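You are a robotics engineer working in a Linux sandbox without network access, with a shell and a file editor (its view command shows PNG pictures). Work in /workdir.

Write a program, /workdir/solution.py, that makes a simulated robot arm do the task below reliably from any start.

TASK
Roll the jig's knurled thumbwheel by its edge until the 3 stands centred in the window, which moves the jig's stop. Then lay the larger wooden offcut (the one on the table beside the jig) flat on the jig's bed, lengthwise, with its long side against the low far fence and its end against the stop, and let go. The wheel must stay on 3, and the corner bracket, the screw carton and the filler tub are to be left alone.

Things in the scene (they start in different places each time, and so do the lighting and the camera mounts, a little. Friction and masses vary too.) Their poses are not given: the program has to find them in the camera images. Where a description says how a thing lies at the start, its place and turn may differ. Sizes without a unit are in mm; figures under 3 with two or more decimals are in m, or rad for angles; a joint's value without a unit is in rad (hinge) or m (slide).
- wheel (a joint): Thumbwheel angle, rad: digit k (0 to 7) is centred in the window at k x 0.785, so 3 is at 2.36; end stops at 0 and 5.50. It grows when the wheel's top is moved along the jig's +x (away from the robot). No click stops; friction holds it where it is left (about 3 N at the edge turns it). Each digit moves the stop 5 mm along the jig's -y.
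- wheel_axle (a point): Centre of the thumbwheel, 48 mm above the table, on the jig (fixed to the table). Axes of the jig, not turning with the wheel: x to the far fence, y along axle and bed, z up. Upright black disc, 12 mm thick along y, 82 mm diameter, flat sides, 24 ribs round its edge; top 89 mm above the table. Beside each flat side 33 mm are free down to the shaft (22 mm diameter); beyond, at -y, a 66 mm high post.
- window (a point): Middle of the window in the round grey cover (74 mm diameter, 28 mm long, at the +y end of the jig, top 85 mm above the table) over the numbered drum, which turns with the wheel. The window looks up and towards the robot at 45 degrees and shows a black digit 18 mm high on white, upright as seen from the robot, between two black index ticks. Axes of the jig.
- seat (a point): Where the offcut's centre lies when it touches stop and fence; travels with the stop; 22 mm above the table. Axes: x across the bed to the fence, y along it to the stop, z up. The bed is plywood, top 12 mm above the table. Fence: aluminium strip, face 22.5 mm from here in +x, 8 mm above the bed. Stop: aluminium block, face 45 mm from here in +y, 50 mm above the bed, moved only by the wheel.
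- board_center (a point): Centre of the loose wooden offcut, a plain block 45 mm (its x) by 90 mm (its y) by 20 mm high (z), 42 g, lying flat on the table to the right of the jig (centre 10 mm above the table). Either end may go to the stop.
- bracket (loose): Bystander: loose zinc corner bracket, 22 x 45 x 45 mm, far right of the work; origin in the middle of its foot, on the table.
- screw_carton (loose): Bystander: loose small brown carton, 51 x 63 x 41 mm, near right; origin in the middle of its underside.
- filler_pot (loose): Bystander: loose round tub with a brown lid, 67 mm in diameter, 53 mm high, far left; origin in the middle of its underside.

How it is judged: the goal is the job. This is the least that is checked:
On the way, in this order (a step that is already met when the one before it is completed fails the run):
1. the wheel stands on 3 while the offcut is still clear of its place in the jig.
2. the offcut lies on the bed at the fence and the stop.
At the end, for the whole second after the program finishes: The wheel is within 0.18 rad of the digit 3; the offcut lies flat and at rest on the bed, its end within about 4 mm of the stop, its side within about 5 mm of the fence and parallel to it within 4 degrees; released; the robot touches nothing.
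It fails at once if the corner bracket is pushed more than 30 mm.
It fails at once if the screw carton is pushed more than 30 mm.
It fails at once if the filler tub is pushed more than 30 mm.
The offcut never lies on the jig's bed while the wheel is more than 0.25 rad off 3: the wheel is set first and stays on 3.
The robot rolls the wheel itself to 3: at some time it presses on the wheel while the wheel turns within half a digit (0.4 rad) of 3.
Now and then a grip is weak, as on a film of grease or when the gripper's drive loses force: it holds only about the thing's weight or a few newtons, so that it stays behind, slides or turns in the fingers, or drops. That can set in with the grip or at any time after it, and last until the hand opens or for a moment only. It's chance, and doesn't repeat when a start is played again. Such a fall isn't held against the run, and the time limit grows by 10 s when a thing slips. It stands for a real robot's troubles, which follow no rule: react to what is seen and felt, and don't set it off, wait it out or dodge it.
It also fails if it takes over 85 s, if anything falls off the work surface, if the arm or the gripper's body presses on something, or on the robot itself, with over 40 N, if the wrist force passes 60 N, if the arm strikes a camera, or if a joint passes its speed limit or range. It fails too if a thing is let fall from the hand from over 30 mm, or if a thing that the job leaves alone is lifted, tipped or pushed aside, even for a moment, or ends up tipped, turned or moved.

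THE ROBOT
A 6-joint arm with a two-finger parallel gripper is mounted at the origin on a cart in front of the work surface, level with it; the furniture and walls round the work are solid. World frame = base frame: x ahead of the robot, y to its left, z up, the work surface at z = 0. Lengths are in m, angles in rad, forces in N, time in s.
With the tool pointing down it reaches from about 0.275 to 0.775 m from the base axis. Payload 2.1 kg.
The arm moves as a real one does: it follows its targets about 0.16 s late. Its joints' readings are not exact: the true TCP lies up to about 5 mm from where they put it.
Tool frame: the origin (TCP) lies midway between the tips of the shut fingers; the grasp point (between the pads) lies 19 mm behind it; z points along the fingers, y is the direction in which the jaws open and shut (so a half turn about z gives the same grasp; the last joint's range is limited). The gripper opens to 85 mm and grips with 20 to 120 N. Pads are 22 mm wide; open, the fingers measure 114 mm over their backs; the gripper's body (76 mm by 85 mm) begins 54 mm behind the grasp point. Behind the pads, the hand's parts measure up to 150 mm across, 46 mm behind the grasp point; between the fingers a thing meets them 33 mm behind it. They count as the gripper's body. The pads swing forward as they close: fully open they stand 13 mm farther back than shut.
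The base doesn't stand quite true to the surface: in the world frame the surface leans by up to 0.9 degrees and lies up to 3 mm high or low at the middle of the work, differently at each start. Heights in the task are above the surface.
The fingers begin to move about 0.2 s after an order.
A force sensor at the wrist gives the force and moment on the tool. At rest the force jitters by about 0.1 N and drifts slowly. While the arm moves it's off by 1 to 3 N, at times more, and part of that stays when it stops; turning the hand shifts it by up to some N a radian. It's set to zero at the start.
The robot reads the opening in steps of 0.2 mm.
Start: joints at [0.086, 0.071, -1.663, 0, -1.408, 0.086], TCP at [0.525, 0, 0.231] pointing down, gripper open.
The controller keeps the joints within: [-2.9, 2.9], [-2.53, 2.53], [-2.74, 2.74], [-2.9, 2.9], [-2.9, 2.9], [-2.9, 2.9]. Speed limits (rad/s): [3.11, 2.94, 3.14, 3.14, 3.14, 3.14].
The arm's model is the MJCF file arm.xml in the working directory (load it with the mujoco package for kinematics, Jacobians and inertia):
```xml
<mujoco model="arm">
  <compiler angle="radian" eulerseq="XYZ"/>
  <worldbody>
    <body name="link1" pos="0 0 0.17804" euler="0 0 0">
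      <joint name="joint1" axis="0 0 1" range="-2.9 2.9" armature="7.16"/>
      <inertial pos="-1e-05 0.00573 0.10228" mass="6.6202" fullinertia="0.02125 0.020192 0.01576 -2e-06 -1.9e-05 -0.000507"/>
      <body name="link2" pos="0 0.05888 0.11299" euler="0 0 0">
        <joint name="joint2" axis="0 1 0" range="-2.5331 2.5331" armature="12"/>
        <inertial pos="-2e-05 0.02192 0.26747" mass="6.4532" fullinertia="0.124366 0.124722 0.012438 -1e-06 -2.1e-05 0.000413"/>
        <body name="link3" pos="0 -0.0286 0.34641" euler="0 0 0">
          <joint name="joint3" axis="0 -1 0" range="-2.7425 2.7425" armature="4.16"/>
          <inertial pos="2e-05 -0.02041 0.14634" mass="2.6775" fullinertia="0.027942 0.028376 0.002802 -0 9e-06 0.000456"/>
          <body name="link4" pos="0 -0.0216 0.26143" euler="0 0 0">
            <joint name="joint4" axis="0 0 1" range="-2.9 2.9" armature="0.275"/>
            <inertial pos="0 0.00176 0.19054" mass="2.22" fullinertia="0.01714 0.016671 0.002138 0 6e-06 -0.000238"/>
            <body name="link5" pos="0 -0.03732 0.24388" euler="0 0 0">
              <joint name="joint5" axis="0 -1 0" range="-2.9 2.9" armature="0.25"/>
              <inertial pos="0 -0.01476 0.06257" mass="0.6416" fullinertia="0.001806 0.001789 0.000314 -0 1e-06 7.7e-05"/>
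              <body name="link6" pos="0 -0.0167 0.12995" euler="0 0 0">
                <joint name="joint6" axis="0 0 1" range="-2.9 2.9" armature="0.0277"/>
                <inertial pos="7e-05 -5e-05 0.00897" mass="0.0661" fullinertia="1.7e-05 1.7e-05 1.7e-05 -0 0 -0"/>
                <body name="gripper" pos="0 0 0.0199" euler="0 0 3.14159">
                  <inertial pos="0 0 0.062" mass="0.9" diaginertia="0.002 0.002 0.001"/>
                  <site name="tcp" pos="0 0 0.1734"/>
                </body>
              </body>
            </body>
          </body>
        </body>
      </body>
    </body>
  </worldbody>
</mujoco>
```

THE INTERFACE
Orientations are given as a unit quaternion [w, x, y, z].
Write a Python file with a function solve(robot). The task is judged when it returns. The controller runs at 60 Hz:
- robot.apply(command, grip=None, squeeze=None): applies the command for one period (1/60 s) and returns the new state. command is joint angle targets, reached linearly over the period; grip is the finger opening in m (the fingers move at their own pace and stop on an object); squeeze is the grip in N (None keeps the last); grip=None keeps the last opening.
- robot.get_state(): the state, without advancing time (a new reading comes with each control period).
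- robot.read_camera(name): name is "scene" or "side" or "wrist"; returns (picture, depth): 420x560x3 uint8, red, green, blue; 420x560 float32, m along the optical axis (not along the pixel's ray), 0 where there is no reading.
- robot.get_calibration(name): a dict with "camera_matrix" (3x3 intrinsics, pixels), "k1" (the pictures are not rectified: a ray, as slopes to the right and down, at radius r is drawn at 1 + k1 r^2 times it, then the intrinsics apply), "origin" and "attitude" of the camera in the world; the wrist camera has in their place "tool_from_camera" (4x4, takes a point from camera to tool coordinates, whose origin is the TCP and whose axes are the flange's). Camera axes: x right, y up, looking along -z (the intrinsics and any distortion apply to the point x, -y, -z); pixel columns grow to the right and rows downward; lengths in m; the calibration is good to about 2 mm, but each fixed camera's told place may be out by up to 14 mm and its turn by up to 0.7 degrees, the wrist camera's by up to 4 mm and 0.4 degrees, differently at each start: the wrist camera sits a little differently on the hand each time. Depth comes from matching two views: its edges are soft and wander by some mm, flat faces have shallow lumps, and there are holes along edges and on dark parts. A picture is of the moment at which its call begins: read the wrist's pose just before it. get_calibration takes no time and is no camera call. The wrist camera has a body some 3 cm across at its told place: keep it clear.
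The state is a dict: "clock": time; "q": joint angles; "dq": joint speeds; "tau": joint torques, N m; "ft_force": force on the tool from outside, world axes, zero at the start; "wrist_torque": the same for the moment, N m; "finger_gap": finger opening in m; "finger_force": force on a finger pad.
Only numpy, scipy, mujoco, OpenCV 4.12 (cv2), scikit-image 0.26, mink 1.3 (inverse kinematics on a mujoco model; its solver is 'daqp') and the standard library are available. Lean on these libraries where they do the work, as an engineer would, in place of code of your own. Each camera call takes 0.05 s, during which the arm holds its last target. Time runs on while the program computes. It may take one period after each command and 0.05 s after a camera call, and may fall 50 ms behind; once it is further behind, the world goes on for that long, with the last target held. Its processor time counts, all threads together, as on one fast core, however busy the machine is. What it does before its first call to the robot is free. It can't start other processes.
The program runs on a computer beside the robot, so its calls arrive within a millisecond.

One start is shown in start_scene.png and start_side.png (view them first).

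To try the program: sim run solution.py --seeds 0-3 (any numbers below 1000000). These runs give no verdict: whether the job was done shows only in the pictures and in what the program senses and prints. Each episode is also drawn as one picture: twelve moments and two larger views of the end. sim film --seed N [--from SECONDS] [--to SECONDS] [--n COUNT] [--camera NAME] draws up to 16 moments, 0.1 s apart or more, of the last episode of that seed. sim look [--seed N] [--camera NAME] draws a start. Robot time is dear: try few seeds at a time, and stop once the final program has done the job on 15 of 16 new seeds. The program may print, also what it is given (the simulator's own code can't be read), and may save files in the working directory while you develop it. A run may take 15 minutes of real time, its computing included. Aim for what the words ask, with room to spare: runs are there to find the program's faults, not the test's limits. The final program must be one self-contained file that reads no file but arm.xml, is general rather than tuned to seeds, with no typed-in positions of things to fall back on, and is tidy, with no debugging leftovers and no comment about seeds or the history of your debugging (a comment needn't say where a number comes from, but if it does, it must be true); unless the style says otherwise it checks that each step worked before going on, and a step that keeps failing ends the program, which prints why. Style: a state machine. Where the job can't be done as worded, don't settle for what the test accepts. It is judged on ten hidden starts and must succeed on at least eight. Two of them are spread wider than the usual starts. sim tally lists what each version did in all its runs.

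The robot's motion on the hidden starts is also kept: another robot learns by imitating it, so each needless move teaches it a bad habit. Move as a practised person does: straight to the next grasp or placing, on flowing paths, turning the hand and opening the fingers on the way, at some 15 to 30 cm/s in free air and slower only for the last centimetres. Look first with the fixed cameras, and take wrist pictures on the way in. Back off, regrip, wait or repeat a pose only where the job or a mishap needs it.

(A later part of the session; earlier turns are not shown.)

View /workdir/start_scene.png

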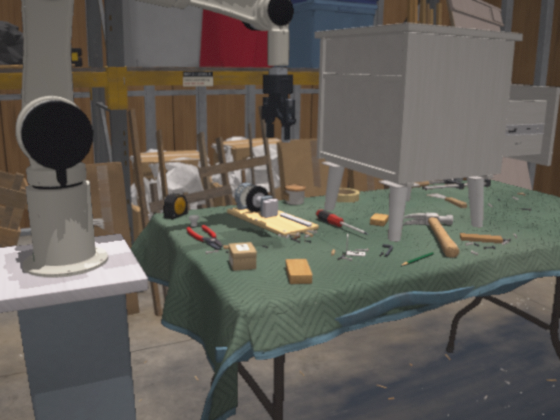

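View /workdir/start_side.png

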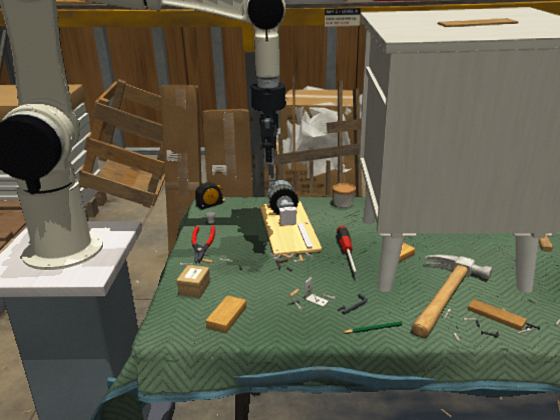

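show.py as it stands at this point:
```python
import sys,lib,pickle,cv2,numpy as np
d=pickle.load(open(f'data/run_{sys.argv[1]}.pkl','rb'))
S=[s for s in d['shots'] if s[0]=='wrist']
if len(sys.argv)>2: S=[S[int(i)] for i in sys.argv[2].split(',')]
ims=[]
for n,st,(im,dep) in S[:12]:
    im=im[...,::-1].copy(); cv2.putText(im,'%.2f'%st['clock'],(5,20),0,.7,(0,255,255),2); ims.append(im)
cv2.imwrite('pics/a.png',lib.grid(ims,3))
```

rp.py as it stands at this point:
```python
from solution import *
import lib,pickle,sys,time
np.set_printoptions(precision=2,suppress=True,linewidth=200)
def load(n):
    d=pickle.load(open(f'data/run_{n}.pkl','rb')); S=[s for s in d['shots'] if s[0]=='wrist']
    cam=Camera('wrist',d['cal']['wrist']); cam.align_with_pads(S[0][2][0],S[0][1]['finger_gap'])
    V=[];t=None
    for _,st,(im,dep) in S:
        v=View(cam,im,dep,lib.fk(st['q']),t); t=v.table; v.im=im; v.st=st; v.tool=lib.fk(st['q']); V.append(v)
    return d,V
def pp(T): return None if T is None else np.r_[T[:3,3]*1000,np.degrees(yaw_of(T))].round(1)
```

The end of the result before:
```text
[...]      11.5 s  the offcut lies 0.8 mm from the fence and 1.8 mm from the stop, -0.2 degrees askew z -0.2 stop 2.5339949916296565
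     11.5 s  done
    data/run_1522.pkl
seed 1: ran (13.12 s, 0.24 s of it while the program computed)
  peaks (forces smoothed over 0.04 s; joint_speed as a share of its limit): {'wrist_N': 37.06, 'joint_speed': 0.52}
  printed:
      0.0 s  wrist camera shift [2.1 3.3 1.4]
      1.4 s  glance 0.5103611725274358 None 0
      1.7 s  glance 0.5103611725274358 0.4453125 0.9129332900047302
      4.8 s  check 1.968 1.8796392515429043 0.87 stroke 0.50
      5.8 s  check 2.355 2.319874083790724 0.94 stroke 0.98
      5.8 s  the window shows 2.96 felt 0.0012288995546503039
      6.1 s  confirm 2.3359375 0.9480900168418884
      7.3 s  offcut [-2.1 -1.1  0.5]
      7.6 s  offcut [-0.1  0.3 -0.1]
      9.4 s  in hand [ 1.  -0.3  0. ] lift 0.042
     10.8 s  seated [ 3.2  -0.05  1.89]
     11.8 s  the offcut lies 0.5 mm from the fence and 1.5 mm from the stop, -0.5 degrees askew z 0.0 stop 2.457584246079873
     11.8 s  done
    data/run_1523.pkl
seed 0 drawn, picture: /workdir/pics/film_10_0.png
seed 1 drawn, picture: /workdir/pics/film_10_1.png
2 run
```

```bash
cd /workdir; python show.py 1523; cat > tr.py <<'E'
from rp import *
d,V=load(sys.argv[1]); J=track_jig(V[2],track_jig(V[0],search_jig(V[0])))
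a=list(map(float,sys.argv[2:])); 
for t0,t1,n in zip(a[::3],a[1::3],a[2::3]):
  for i,(q,g,s) in enumerate(d['log']):
    if i%int(n)==0 and t0<s['clock']<t1:
        print('%.2f'%s['clock'],(inward(J,lib.fk(q)[:3,3])-AXLE)*1000,(inward(J,lib.fk(s['q'])[:3,3])-AXLE)*1000,s['ft_force']@J[:3,:3],'%.1f'%np.linalg.norm(s['ft_force']),'%.4f %.1f'%(s['finger_gap'],s['finger_force']))
  print()
E
python tr.py 1523 1.7 6.1 4 8.1 8.9 4 9.4 11.3 3; python tr.py 1522 8.8 11.2 3
```

View /workdir/pics/a.png

View /workdir/pics/film_10_1.png

```text
1.79 [-69.27  -4.07  27.56] [-71.65 -17.46  41.94] [-0.43  2.07  0.12] 2.1 0.0000 0.0
1.86 [-63.94  -0.54  19.01] [-71.13 -10.7   35.1 ] [-0.45  1.07  1.28] 1.7 0.0000 0.0
1.93 [-57.74  -0.    13.66] [-68.53  -5.05  28.91] [0.08 0.95 0.61] 1.1 0.0000 0.0
1.99 [-52.63  -0.    10.83] [-64.88  -1.47  21.69] [-0.37  1.3  -0.05] 1.4 0.0000 0.0
2.06 [-49.35  -0.     9.56] [-60.32   0.09  15.46] [-0.34  1.14 -0.26] 1.2 0.0000 0.0
2.12 [-48.56  -0.     9.32] [-56.04   0.71  11.14] [ 0.13  1.31 -0.24] 1.3 0.0000 0.0
2.19 [-48.56  -0.     9.32] [-52.72   0.64   9.05] [ 0.67  1.14 -0.4 ] 1.4 0.0000 0.0
2.26 [-48.22  -0.     9.23] [-50.76   0.4    8.66] [0.52 0.97 0.03] 1.1 0.0000 0.0
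2.33 [-47.77  -0.     9.1 ] [-49.56   0.27   9.22] [0.01 0.79 0.18] 0.8 0.0000 0.0
2.39 [-47.33  -0.     8.97] [-48.56   0.28   9.88] [0.11 0.89 0.3 ] 0.9 0.0000 0.0
2.46 [-46.88  -0.     8.84] [-47.81   0.26  10.09] [-0.03  0.88  0.11] 0.9 0.0000 0.0
2.52 [-46.43  -0.     8.71] [-47.29   0.21   9.86] [-0.05  0.97  0.19] 1.0 0.0000 0.0
2.59 [-45.98  -0.     8.58] [-46.89   0.11   9.44] [0.03 1.01 0.03] 1.0 0.0000 0.0
2.66 [-45.53  -0.     8.45] [-46.49   0.05   9.08] [-0.04  0.8   0.23] 0.8 0.0000 0.0
2.73 [-45.08  -0.     8.32] [-46.06   0.     8.8 ] [-0.07  0.66  0.03] 0.7 0.0000 0.0
2.79 [-44.64  -0.     8.19] [-45.6   -0.02   8.61] [-0.09  0.88  0.21] 0.9 0.0000 0.0
2.86 [-44.19  -0.     8.06] [-45.17  -0.06   8.41] [-0.68  1.    0.1 ] 1.2 -0.0000 0.3
2.92 [-44.2   -0.     8.07] [-44.9   -0.1    8.17] [-4.97  1.65  3.35] 6.2 -0.0000 2.8
2.99 [-44.19  -0.     8.27] [-44.71  -0.11   7.97] [-8.7   1.81  6.39] 10.9 -0.0000 5.2
3.06 [-43.92  -0.     8.95] [-44.63  -0.09   7.96] [-9.99  1.52  7.1 ] 12.4 -0.0000 6.0
3.12 [-43.52  -0.    10.13] [-44.67  -0.08   8.03] [-9.5   1.6   6.03] 11.4 -0.0000 5.3
3.19 [-42.88  -0.    11.78] [-44.7   -0.14   8.23] [-8.31  1.95  3.1 ] 9.1 -0.0000 3.9
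3.26 [-41.9   -0.    13.82] [-44.6   -0.18   8.72] [-4.48  1.17  0.62] 4.7 -0.0000 1.5
3.33 [-40.66  -0.    15.83] [-43.13  -0.06  10.66] [-1.18  1.05 -0.55] 1.7 -0.0000 0.6
3.39 [-39.36  -0.    17.79] [-42.47  -0.15  12.52] [-2.12  1.2  -2.35] 3.4 -0.0000 1.4
3.46 [-37.96  -0.    19.67] [-41.44  -0.16  14.52] [-4.21  1.38 -1.07] 4.6 -0.0000 2.1
3.52 [-36.48  -0.    21.47] [-40.23  -0.17  16.6 ] [-6.76  1.57 -0.03] 6.9 -0.0000 2.9
3.59 [-34.92  -0.    23.19] [-38.87  -0.19  18.69] [-7.68  1.2   0.69] 7.8 -0.0000 3.6
3.66 [-33.26  -0.    24.81] [-37.3   -0.2   20.94] [-8.85  0.76  2.15] 9.1 -0.0000 4.2
3.73 [-31.53  -0.    26.35] [-35.58  -0.19  23.09] [-9.18  0.53  3.58] 9.9 -0.0000 4.9
3.79 [-29.72  -0.    27.8 ] [-33.9   -0.21  24.93] [-12.26   0.67   6.87] 14.1 -0.0000 7.1
3.86 [-27.89  -0.    29.22] [-32.47  -0.26  26.43] [-17.16   1.28  10.84] 20.3 -0.0000 10.0
3.92 [-26.01  -0.    30.6 ] [-30.97  -0.27  27.9 ] [-22.43   1.3   16.1 ] 27.6 -0.0000 12.8
3.99 [-24.07  -0.01  31.93] [-29.15  -0.27  29.56] [-24.63   0.9   20.05] 31.8 -0.0000 14.2
4.06 [-22.03  -0.01  33.21] [-26.97  -0.26  31.44] [-26.52   0.16  25.82] 37.0 0.0000 17.1
4.12 [-19.94  -0.01  34.54] [-24.29  -0.25  33.63] [-24.37  -1.77  27.66] 36.9 0.0000 17.3
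4.19 [-17.81  -0.01  35.79] [-21.35  -0.23  35.78] [-18.23  -3.07  23.87] 30.2 0.0000 14.3
4.26 [-15.62  -0.01  36.93] [-18.79  -0.25  37.37] [-13.3   -3.28  19.53] 23.9 0.0000 11.3
4.33 [-13.43  -0.01  38.05] [-16.54  -0.28  38.53] [-10.5   -2.78  16.56] 19.8 -0.0000 9.5
4.39 [-11.22  -0.01  39.13] [-14.39  -0.3   39.52] [-8.17 -2.7  13.36] 15.9 -0.0000 7.4
4.46 [-9.01 -0.01 40.1 ] [-12.36  -0.31  40.33] [-6.2  -2.45  9.72] 11.8 0.0000 5.6
4.53 [-6.73 -0.01 40.88] [-10.41  -0.33  41.01] [-4.32 -2.11  6.59] 8.2 0.0000 3.9
4.59 [-4.41 -0.01 41.5 ] [-8.44 -0.35 41.59] [-3.88 -2.02  4.17] 6.0 0.0000 2.6
4.66 [-2.06 -0.01 41.95] [-6.4  -0.34 42.05] [-3.26 -2.25  2.73] 4.8 0.0000 1.9
4.72 [ 0.31 -0.01 42.26] [-4.27 -0.33 42.36] [-3.26 -2.6   3.34] 5.3 0.0000 2.1
4.84 [ 2.69 -0.01 42.44] [-0.38 -0.34 42.62] [-2.72 -3.34  3.42] 5.5 0.0000 2.1
4.91 [ 5.07 -0.01 42.48] [ 1.39 -0.34 42.59] [-2.9  -3.62  4.04] 6.2 0.0000 2.4
4.97 [ 7.43 -0.01 42.35] [ 2.99 -0.27 42.64] [-3.01 -2.59  2.73] 4.8 0.0000 1.7
5.04 [ 9.78 -0.01 42.07] [ 4.95 -0.04 42.64] [-2.97 -0.94  2.06] 3.7 0.0000 1.4
5.11 [12.04 -0.01 41.65] [ 7.15  0.11 42.47] [-2.63 -0.98  2.01] 3.5 0.0000 1.3
5.17 [14.01 -0.01 41.17] [ 9.35  0.08 42.1 ] [-2.71 -0.93  2.92] 4.1 0.0000 1.6
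5.24 [15.7  -0.01 40.66] [11.52  0.1  41.69] [-2.39  0.33  3.03] 3.9 0.0000 1.5
5.31 [17.1  -0.01 40.14] [13.59  0.14 41.28] [-2.44  0.25  3.46] 4.2 0.0000 1.5
5.38 [18.23 -0.01 39.66] [15.35  0.14 40.77] [-2.18  0.3   3.39] 4.0 0.0000 1.5
5.44 [19.09 -0.01 39.23] [16.85  0.15 40.33] [-1.84  0.43  4.6 ] 5.0 -0.0000 2.0
5.51 [19.7  -0.01 38.9 ] [18.16  0.14 40.03] [-1.85  0.49  5.56] 5.9 -0.0000 2.7
5.58 [20.05 -0.01 38.67] [19.2   0.15 39.79] [-1.56  0.42  6.28] 6.5 -0.0000 3.1
5.64 [20.07 -0.01 38.56] [19.99  0.14 39.63] [-1.45  0.36  6.6 ] 6.8 -0.0000 3.3
5.71 [20.04 -0.01 38.48] [20.48  0.15 39.5 ] [-1.45  0.17  6.9 ] 7.0 -0.0000 3.4
5.78 [20.01 -0.01 38.4 ] [20.71  0.16 39.45] [-1.4   0.16  7.29] 7.4 -0.0000 3.5
5.89 [20.06 -0.01 38.53] [20.81  0.17 39.43] [-1.41 -0.16  7.16] 7.3 -0.0000 3.5
5.96 [21.01 -0.01 41.08] [20.83  0.17 39.43] [-1.46 -0.16  6.93] 7.1 -0.0000 3.4
6.03 [22.86 -0.01 46.61] [20.84  0.17 39.68] [-0.89  0.06  1.83] 2.0 -0.0000 1.0
6.09 [25.22 -0.01 55.24] [20.78  0.06 40.86] [-0.2   0.92 -0.59] 1.1 -0.0000 0.0

8.11 [-138.08 -246.37  -39.16] [-138.2  -245.77  -28.11] [ 0.31  0.84 -0.22] 0.9 0.0621 0.0
8.18 [-138.08 -246.37  -39.77] [-138.26 -245.82  -33.98] [ 0.26  0.66 -0.27] 0.8 0.0621 0.0
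8.24 [-138.08 -246.37  -39.77] [-138.3  -245.89  -37.41] [ 0.1   0.94 -0.52] 1.1 0.0621 0.0
8.31 [-138.08 -246.37  -39.77] [-138.09 -246.04  -38.72] [0.08 0.84 0.06] 0.8 0.0621 0.0
8.38 [-138.08 -246.37  -39.77] [-137.74 -246.25  -38.89] [0.25 0.62 0.24] 0.7 0.0585 0.0
8.44 [-138.08 -246.37  -39.77] [-137.57 -246.36  -38.92] [0.18 0.74 0.02] 0.8 0.0489 0.0
8.51 [-138.08 -246.37  -39.77] [-137.33 -246.58  -38.63] [-0.69  2.13 10.21] 10.5 0.0436 49.3
8.57 [-138.08 -246.36  -39.19] [-137.32 -246.59  -38.61] [-0.6   1.88 11.16] 11.3 0.0436 49.5
8.64 [-137.97 -246.24  -35.69] [-137.32 -246.58  -38.61] [-0.48  1.82 10.18] 10.4 0.0436 49.4
8.71 [-137.04 -245.44  -29.21] [-137.57 -246.5   -38.19] [ 0.63  0.46 -0.6 ] 1.0 0.0434 50.8
8.78 [-133.89 -242.82  -20.43] [-138.82 -246.05  -36.  ] [ 0.03  0.54 -1.35] 1.5 0.0434 50.8
8.84 [-127.01 -237.23  -11.23] [-138.23 -245.15  -30.41] [-0.37 -0.22 -1.08] 1.2 0.0434 50.8

9.46 [ -18.59 -149.1     5.57] [ -34.96 -164.03    8.82] [ 1.25  2.14 -0.63] 2.6 0.0434 50.8
9.51 [ -12.26 -143.3     2.98] [ -28.3  -157.95    7.92] [ 0.38  1.13 -0.58] 1.3 0.0434 50.8
9.56 [  -8.36 -138.82   -2.12] [ -22.7  -152.86    6.96] [0.41 1.05 0.03] 1.1 0.0434 50.8
9.61 [  -7.44 -136.4    -8.89] [ -17.1  -147.88    5.53] [0.07 1.09 0.45] 1.2 0.0434 50.8
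9.66 [  -6.42 -134.41  -14.39] [ -12.14 -143.33    2.32] [0.95 0.64 0.54] 1.3 0.0434 50.8
9.71 [  -5.58 -132.95  -18.74] [  -9.21 -139.58   -2.84] [1.01 1.21 0.44] 1.6 0.0434 50.8
9.76 [  -4.96 -131.97  -21.91] [  -8.03 -136.76   -8.81] [ 0.56  0.89 -0.08] 1.1 0.0434 50.8
9.81 [  -4.57 -131.41  -23.83] [  -7.43 -134.73  -14.3 ] [ 0.56  0.55 -0.18] 0.8 0.0434 50.8
9.86 [  -4.49 -131.28  -24.28] [  -6.85 -133.4   -18.62] [ 0.41  0.72 -0.69] 1.1 0.0434 50.8
9.91 [  -4.49 -131.28  -24.28] [  -6.24 -132.55  -21.56] [ 0.2   0.92 -0.91] 1.3 0.0434 50.8
9.96 [  -4.49 -131.28  -24.28] [  -5.76 -132.12  -23.16] [ 0.13  0.79 -0.8 ] 1.1 0.0434 50.8
10.01 [  -4.49 -131.28  -24.28] [  -5.29 -131.91  -23.71] [ 0.28  0.74 -0.58] 1.0 0.0434 50.8
10.06 [  -4.24 -131.03  -24.45] [  -4.86 -131.84  -23.7 ] [ 0.36  0.74 -0.28] 0.9 0.0434 50.8
10.11 [  -3.99 -130.78  -24.63] [  -4.51 -131.79  -23.57] [ 0.17  0.7  -0.08] 0.7 0.0434 50.8
10.16 [  -3.74 -130.53  -24.8 ] [  -4.19 -131.68  -23.48] [-0.17 -1.71 -0.06] 1.7 0.0434 50.8
10.21 [  -3.49 -131.33  -24.98] [  -4.02 -131.63  -23.59] [-0.53 -4.53  0.41] 4.6 0.0434 50.9
10.26 [  -3.24 -131.33  -25.15] [  -3.76 -131.64  -23.83] [-0.29 -3.99  0.3 ] 4.0 0.0434 50.9
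10.31 [  -2.99 -131.33  -25.33] [  -3.51 -131.65  -24.15] [-0.17 -3.8   0.17] 3.8 0.0434 50.9
10.36 [  -2.74 -131.33  -25.5 ] [  -3.31 -131.65  -24.51] [-0.15 -3.47  0.27] 3.5 0.0434 50.9
10.41 [  -2.49 -131.33  -25.68] [  -3.11 -131.66  -24.85] [-0.19 -3.24  0.22] 3.2 0.0434 50.9
10.46 [  -2.24 -131.33  -25.85] [  -2.92 -131.67  -25.16] [-0.2  -2.94  0.21] 2.9 0.0434 50.9
10.51 [  -1.99 -131.33  -26.03] [  -2.71 -131.67  -25.39] [-0.1  -3.1   0.21] 3.1 0.0434 50.9
10.56 [  -1.74 -131.33  -26.2 ] [  -2.49 -131.65  -25.61] [-0.45 -3.74  0.01] 3.8 0.0434 50.9
10.61 [  -1.49 -131.33  -26.38] [  -2.27 -131.65  -25.82] [-0.37 -4.05  0.01] 4.1 0.0434 50.9
10.66 [  -1.24 -131.33  -26.55] [  -2.03 -131.66  -26.01] [-0.63 -4.31  0.18] 4.4 0.0434 50.9
10.71 [  -0.99 -131.33  -26.73] [  -1.82 -131.66  -26.16] [-4.02 -4.24  5.54] 8.1 0.0434 51.5
10.76 [  -0.74 -131.33  -26.17] [  -1.78 -131.64  -26.18] [-6.36 -4.13  7.3 ] 10.5 0.0434 51.7
10.81 [  -0.49 -131.33  -26.17] [  -1.75 -131.64  -26.16] [-7.3  -4.08  6.69] 10.7 0.0434 51.6
10.86 [  -0.49 -131.33  -26.17] [  -1.73 -131.64  -26.17] [-8.08 -4.04  6.78] 11.3 0.0434 51.6
10.91 [  -0.49 -131.33  -26.17] [  -1.72 -131.64  -26.17] [-8.94 -4.04  7.48] 12.3 0.0434 51.7
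10.96 [  -0.49 -131.33  -26.17] [  -1.71 -131.63  -26.17] [-9.41 -3.88  7.9 ] 12.9 0.0434 51.7
11.01 [  -0.49 -131.33  -26.17] [  -1.69 -131.63  -26.17] [-9.74 -4.    7.73] 13.1 0.0434 51.7
11.06 [  -0.49 -131.33  -26.17] [  -0.93 -131.33  -26.28] [0.22 0.8  0.27] 0.9 0.0494 0.0
11.11 [  -0.49 -131.33  -25.97] [  -0.32 -131.04  -26.19] [0.16 0.8  0.03] 0.8 0.0567 0.0
11.16 [  -0.51 -131.33  -24.22] [  -0.18 -130.89  -26.11] [ 0.3   0.75 -0.08] 0.8 0.0617 0.0
11.21 [  -0.56 -131.33  -20.73] [  -0.12 -130.83  -26.07] [0.38 0.69 0.09] 0.8 0.0619 0.0
11.26 [  -0.62 -131.34  -15.48] [  -0.55 -130.8   -25.64] [ 0.43  0.75 -0.42] 1.0 0.0621 0.0

8.89 [ -13.85 -154.49    5.01] [ -17.97 -164.93    7.19] [-0.5  -0.55 -0.4 ] 0.8 0.0434 50.8
8.94 [ -11.59 -148.96    3.98] [ -16.38 -160.64    6.76] [-1.19 -0.91 -0.59] 1.6 0.0434 50.8
8.99 [  -9.4  -143.6     2.36] [ -14.85 -156.73    6.35] [-0.96 -1.26  0.21] 1.6 0.0434 50.8
9.04 [  -7.38 -138.71   -0.51] [ -12.99 -152.45    5.81] [-0.91 -1.    0.17] 1.4 0.0434 50.8
9.09 [  -6.22 -136.06   -5.93] [ -10.97 -147.81    4.67] [-1.15 -1.1   0.39] 1.6 0.0434 50.8
9.14 [  -5.16 -133.92  -11.67] [  -8.64 -143.16    2.39] [-0.2  -0.2   0.63] 0.7 0.0434 50.8
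9.19 [  -4.19 -132.16  -16.69] [  -6.87 -139.33   -1.48] [-0.19 -0.71  0.13] 0.7 0.0434 50.8
9.24 [  -3.42 -130.91  -20.55] [  -5.9  -136.42   -6.61] [-0.54 -0.11 -0.4 ] 0.7 0.0434 50.8
9.29 [  -2.89 -130.11  -23.2 ] [  -5.36 -134.26  -12.09] [-0.32 -0.34 -0.87] 1.0 0.0434 50.8
9.34 [  -2.61 -129.72  -24.58] [  -4.91 -132.73  -17.02] [-0.38 -0.11 -0.77] 0.9 0.0434 50.8
9.39 [  -2.6  -129.71  -24.61] [  -4.47 -131.66  -20.84] [-1.03 -0.53 -0.69] 1.3 0.0434 50.8
9.44 [  -2.6  -129.71  -24.61] [  -4.08 -130.97  -23.31] [-0.88 -0.29 -0.5 ] 1.1 0.0434 50.8
9.49 [  -2.6  -129.71  -24.61] [  -3.74 -130.67  -24.44] [-0.9  -4.03 -0.14] 4.1 0.0434 50.9
9.54 [  -2.52 -129.63  -24.67] [  -3.56 -130.62  -24.68] [-1.62 -5.85 -0.33] 6.1 0.0434 50.9
9.59 [  -2.27 -129.38  -24.85] [  -3.33 -130.62  -24.63] [-1.77 -6.69 -0.39] 6.9 0.0434 50.8
9.64 [  -2.01 -129.13  -25.02] [  -3.08 -130.6   -24.54] [-1.62 -7.52 -0.59] 7.7 0.0434 50.8
9.69 [  -1.77 -129.93  -25.2 ] [  -2.77 -130.57  -24.43] [-1.99 -8.04 -0.45] 8.3 0.0434 50.8
9.74 [  -1.52 -129.93  -25.37] [  -2.56 -130.58  -24.47] [-2.53 -8.66 -0.08] 9.0 0.0434 50.9
9.79 [  -1.27 -129.93  -25.54] [  -2.32 -130.6   -24.6 ] [-2.33 -8.65  0.15] 9.0 0.0434 50.9
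9.84 [  -1.02 -129.93  -25.72] [  -2.07 -130.61  -24.77] [-2.06 -8.26  0.24] 8.5 0.0434 50.9
9.89 [  -0.77 -129.93  -25.89] [  -1.77 -130.6   -24.93] [-2.21 -8.12  0.13] 8.4 0.0434 50.9
9.94 [  -0.52 -129.93  -26.07] [  -1.5  -130.6   -25.09] [-2.05 -7.92  0.17] 8.2 0.0434 50.9
9.99 [  -0.27 -129.93  -26.24] [  -1.24 -130.62  -25.27] [-2.17 -7.97  0.2 ] 8.3 0.0434 50.9
10.04 [  -0.01 -129.93  -26.42] [  -1.   -130.61  -25.44] [-2.17 -7.99  0.23] 8.3 0.0434 50.9
10.09 [   0.24 -129.93  -26.59] [  -0.75 -130.62  -25.62] [-2.04 -8.01  0.29] 8.3 0.0434 50.9
10.14 [   0.49 -129.93  -26.77] [  -0.51 -130.63  -25.8 ] [-2.26 -7.82  0.3 ] 8.1 0.0434 50.9
10.19 [  -0.15 -129.93  -26.94] [  -0.41 -130.63  -26.03] [-4.8  -7.13  1.09] 8.7 0.0434 51.0
10.24 [  -0.15 -129.93  -27.12] [  -0.39 -130.64  -26.32] [-4.63 -6.9   1.13] 8.4 0.0434 51.0
10.29 [  -0.15 -129.93  -27.29] [  -0.41 -130.64  -26.49] [-3.96 -6.96  0.85] 8.1 0.0434 51.0
10.34 [  -0.15 -129.93  -27.47] [  -0.4  -130.63  -26.5 ] [-4.57 -7.02  0.89] 8.4 0.0434 51.0
10.39 [  -0.15 -129.93  -27.64] [  -0.39 -130.64  -26.5 ] [-5.19 -7.12  0.75] 8.8 0.0434 51.0
10.44 [  -0.14 -129.93  -27.82] [  -0.36 -130.63  -26.52] [-5.77 -7.22  1.13] 9.3 0.0434 51.0
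10.49 [  -0.14 -129.93  -27.99] [  -0.35 -130.63  -26.61] [-6.03 -7.44  1.22] 9.7 0.0434 51.0
10.54 [  -0.14 -129.93  -28.17] [  -0.33 -130.62  -26.74] [-6.09 -6.98  2.35] 9.6 0.0434 51.2
10.59 [  -0.14 -129.93  -28.28] [  -0.35 -130.63  -26.81] [-7.18 -6.84  7.44] 12.4 0.0434 51.7
10.64 [  -0.14 -129.93  -28.28] [  -0.33 -130.63  -26.81] [-7.95 -7.15  7.69] 13.2 0.0434 51.7
10.69 [  -0.14 -129.93  -28.28] [  -0.33 -130.62  -26.79] [-8.29 -7.16  8.07] 13.6 0.0434 51.7
10.74 [  -0.14 -129.93  -28.28] [  -0.34 -130.63  -26.81] [-8.49 -7.23  9.32] 14.5 0.0434 51.9
10.79 [  -0.14 -129.93  -28.28] [  -0.32 -130.6   -26.92] [-6.77 -7.06 -0.53] 9.8 0.0449 8.2
10.84 [  -0.14 -129.93  -28.28] [   0.82 -129.95  -27.07] [-0.54 -0.39 -0.27] 0.7 0.0518 0.0
10.89 [  -0.15 -129.92  -27.7 ] [   0.85 -129.92  -27.23] [-0.61 -0.49  0.5 ] 0.9 0.0590 0.0
10.94 [  -0.17 -129.91  -25.37] [   0.76 -129.91  -27.37] [-0.69 -0.51  0.06] 0.9 0.0619 0.0
10.99 [  -0.2  -129.88  -21.28] [   0.63 -129.91  -27.35] [-0.63 -0.38 -0.27] 0.8 0.0621 0.0
11.04 [  -0.25 -129.85  -15.45] [  -0.19 -130.09  -26.82] [-0.53 -0.6  -0.41] 0.9 0.0621 0.0
11.09 [  -0.31 -129.8    -7.87] [  -1.04 -130.25  -24.82] [-0.65 -0.91 -0.92] 1.4 0.0621 0.0
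11.14 [  -0.39 -129.74    1.47] [  -1.42 -130.29  -20.74] [-1.32 -0.68 -0.78] 1.7 0.0621 0.0
11.19 [  -0.47 -129.68   11.57] [  -1.36 -130.17  -14.44] [-1.34 -0.28 -1.19] 1.8 0.0621 0.0
```

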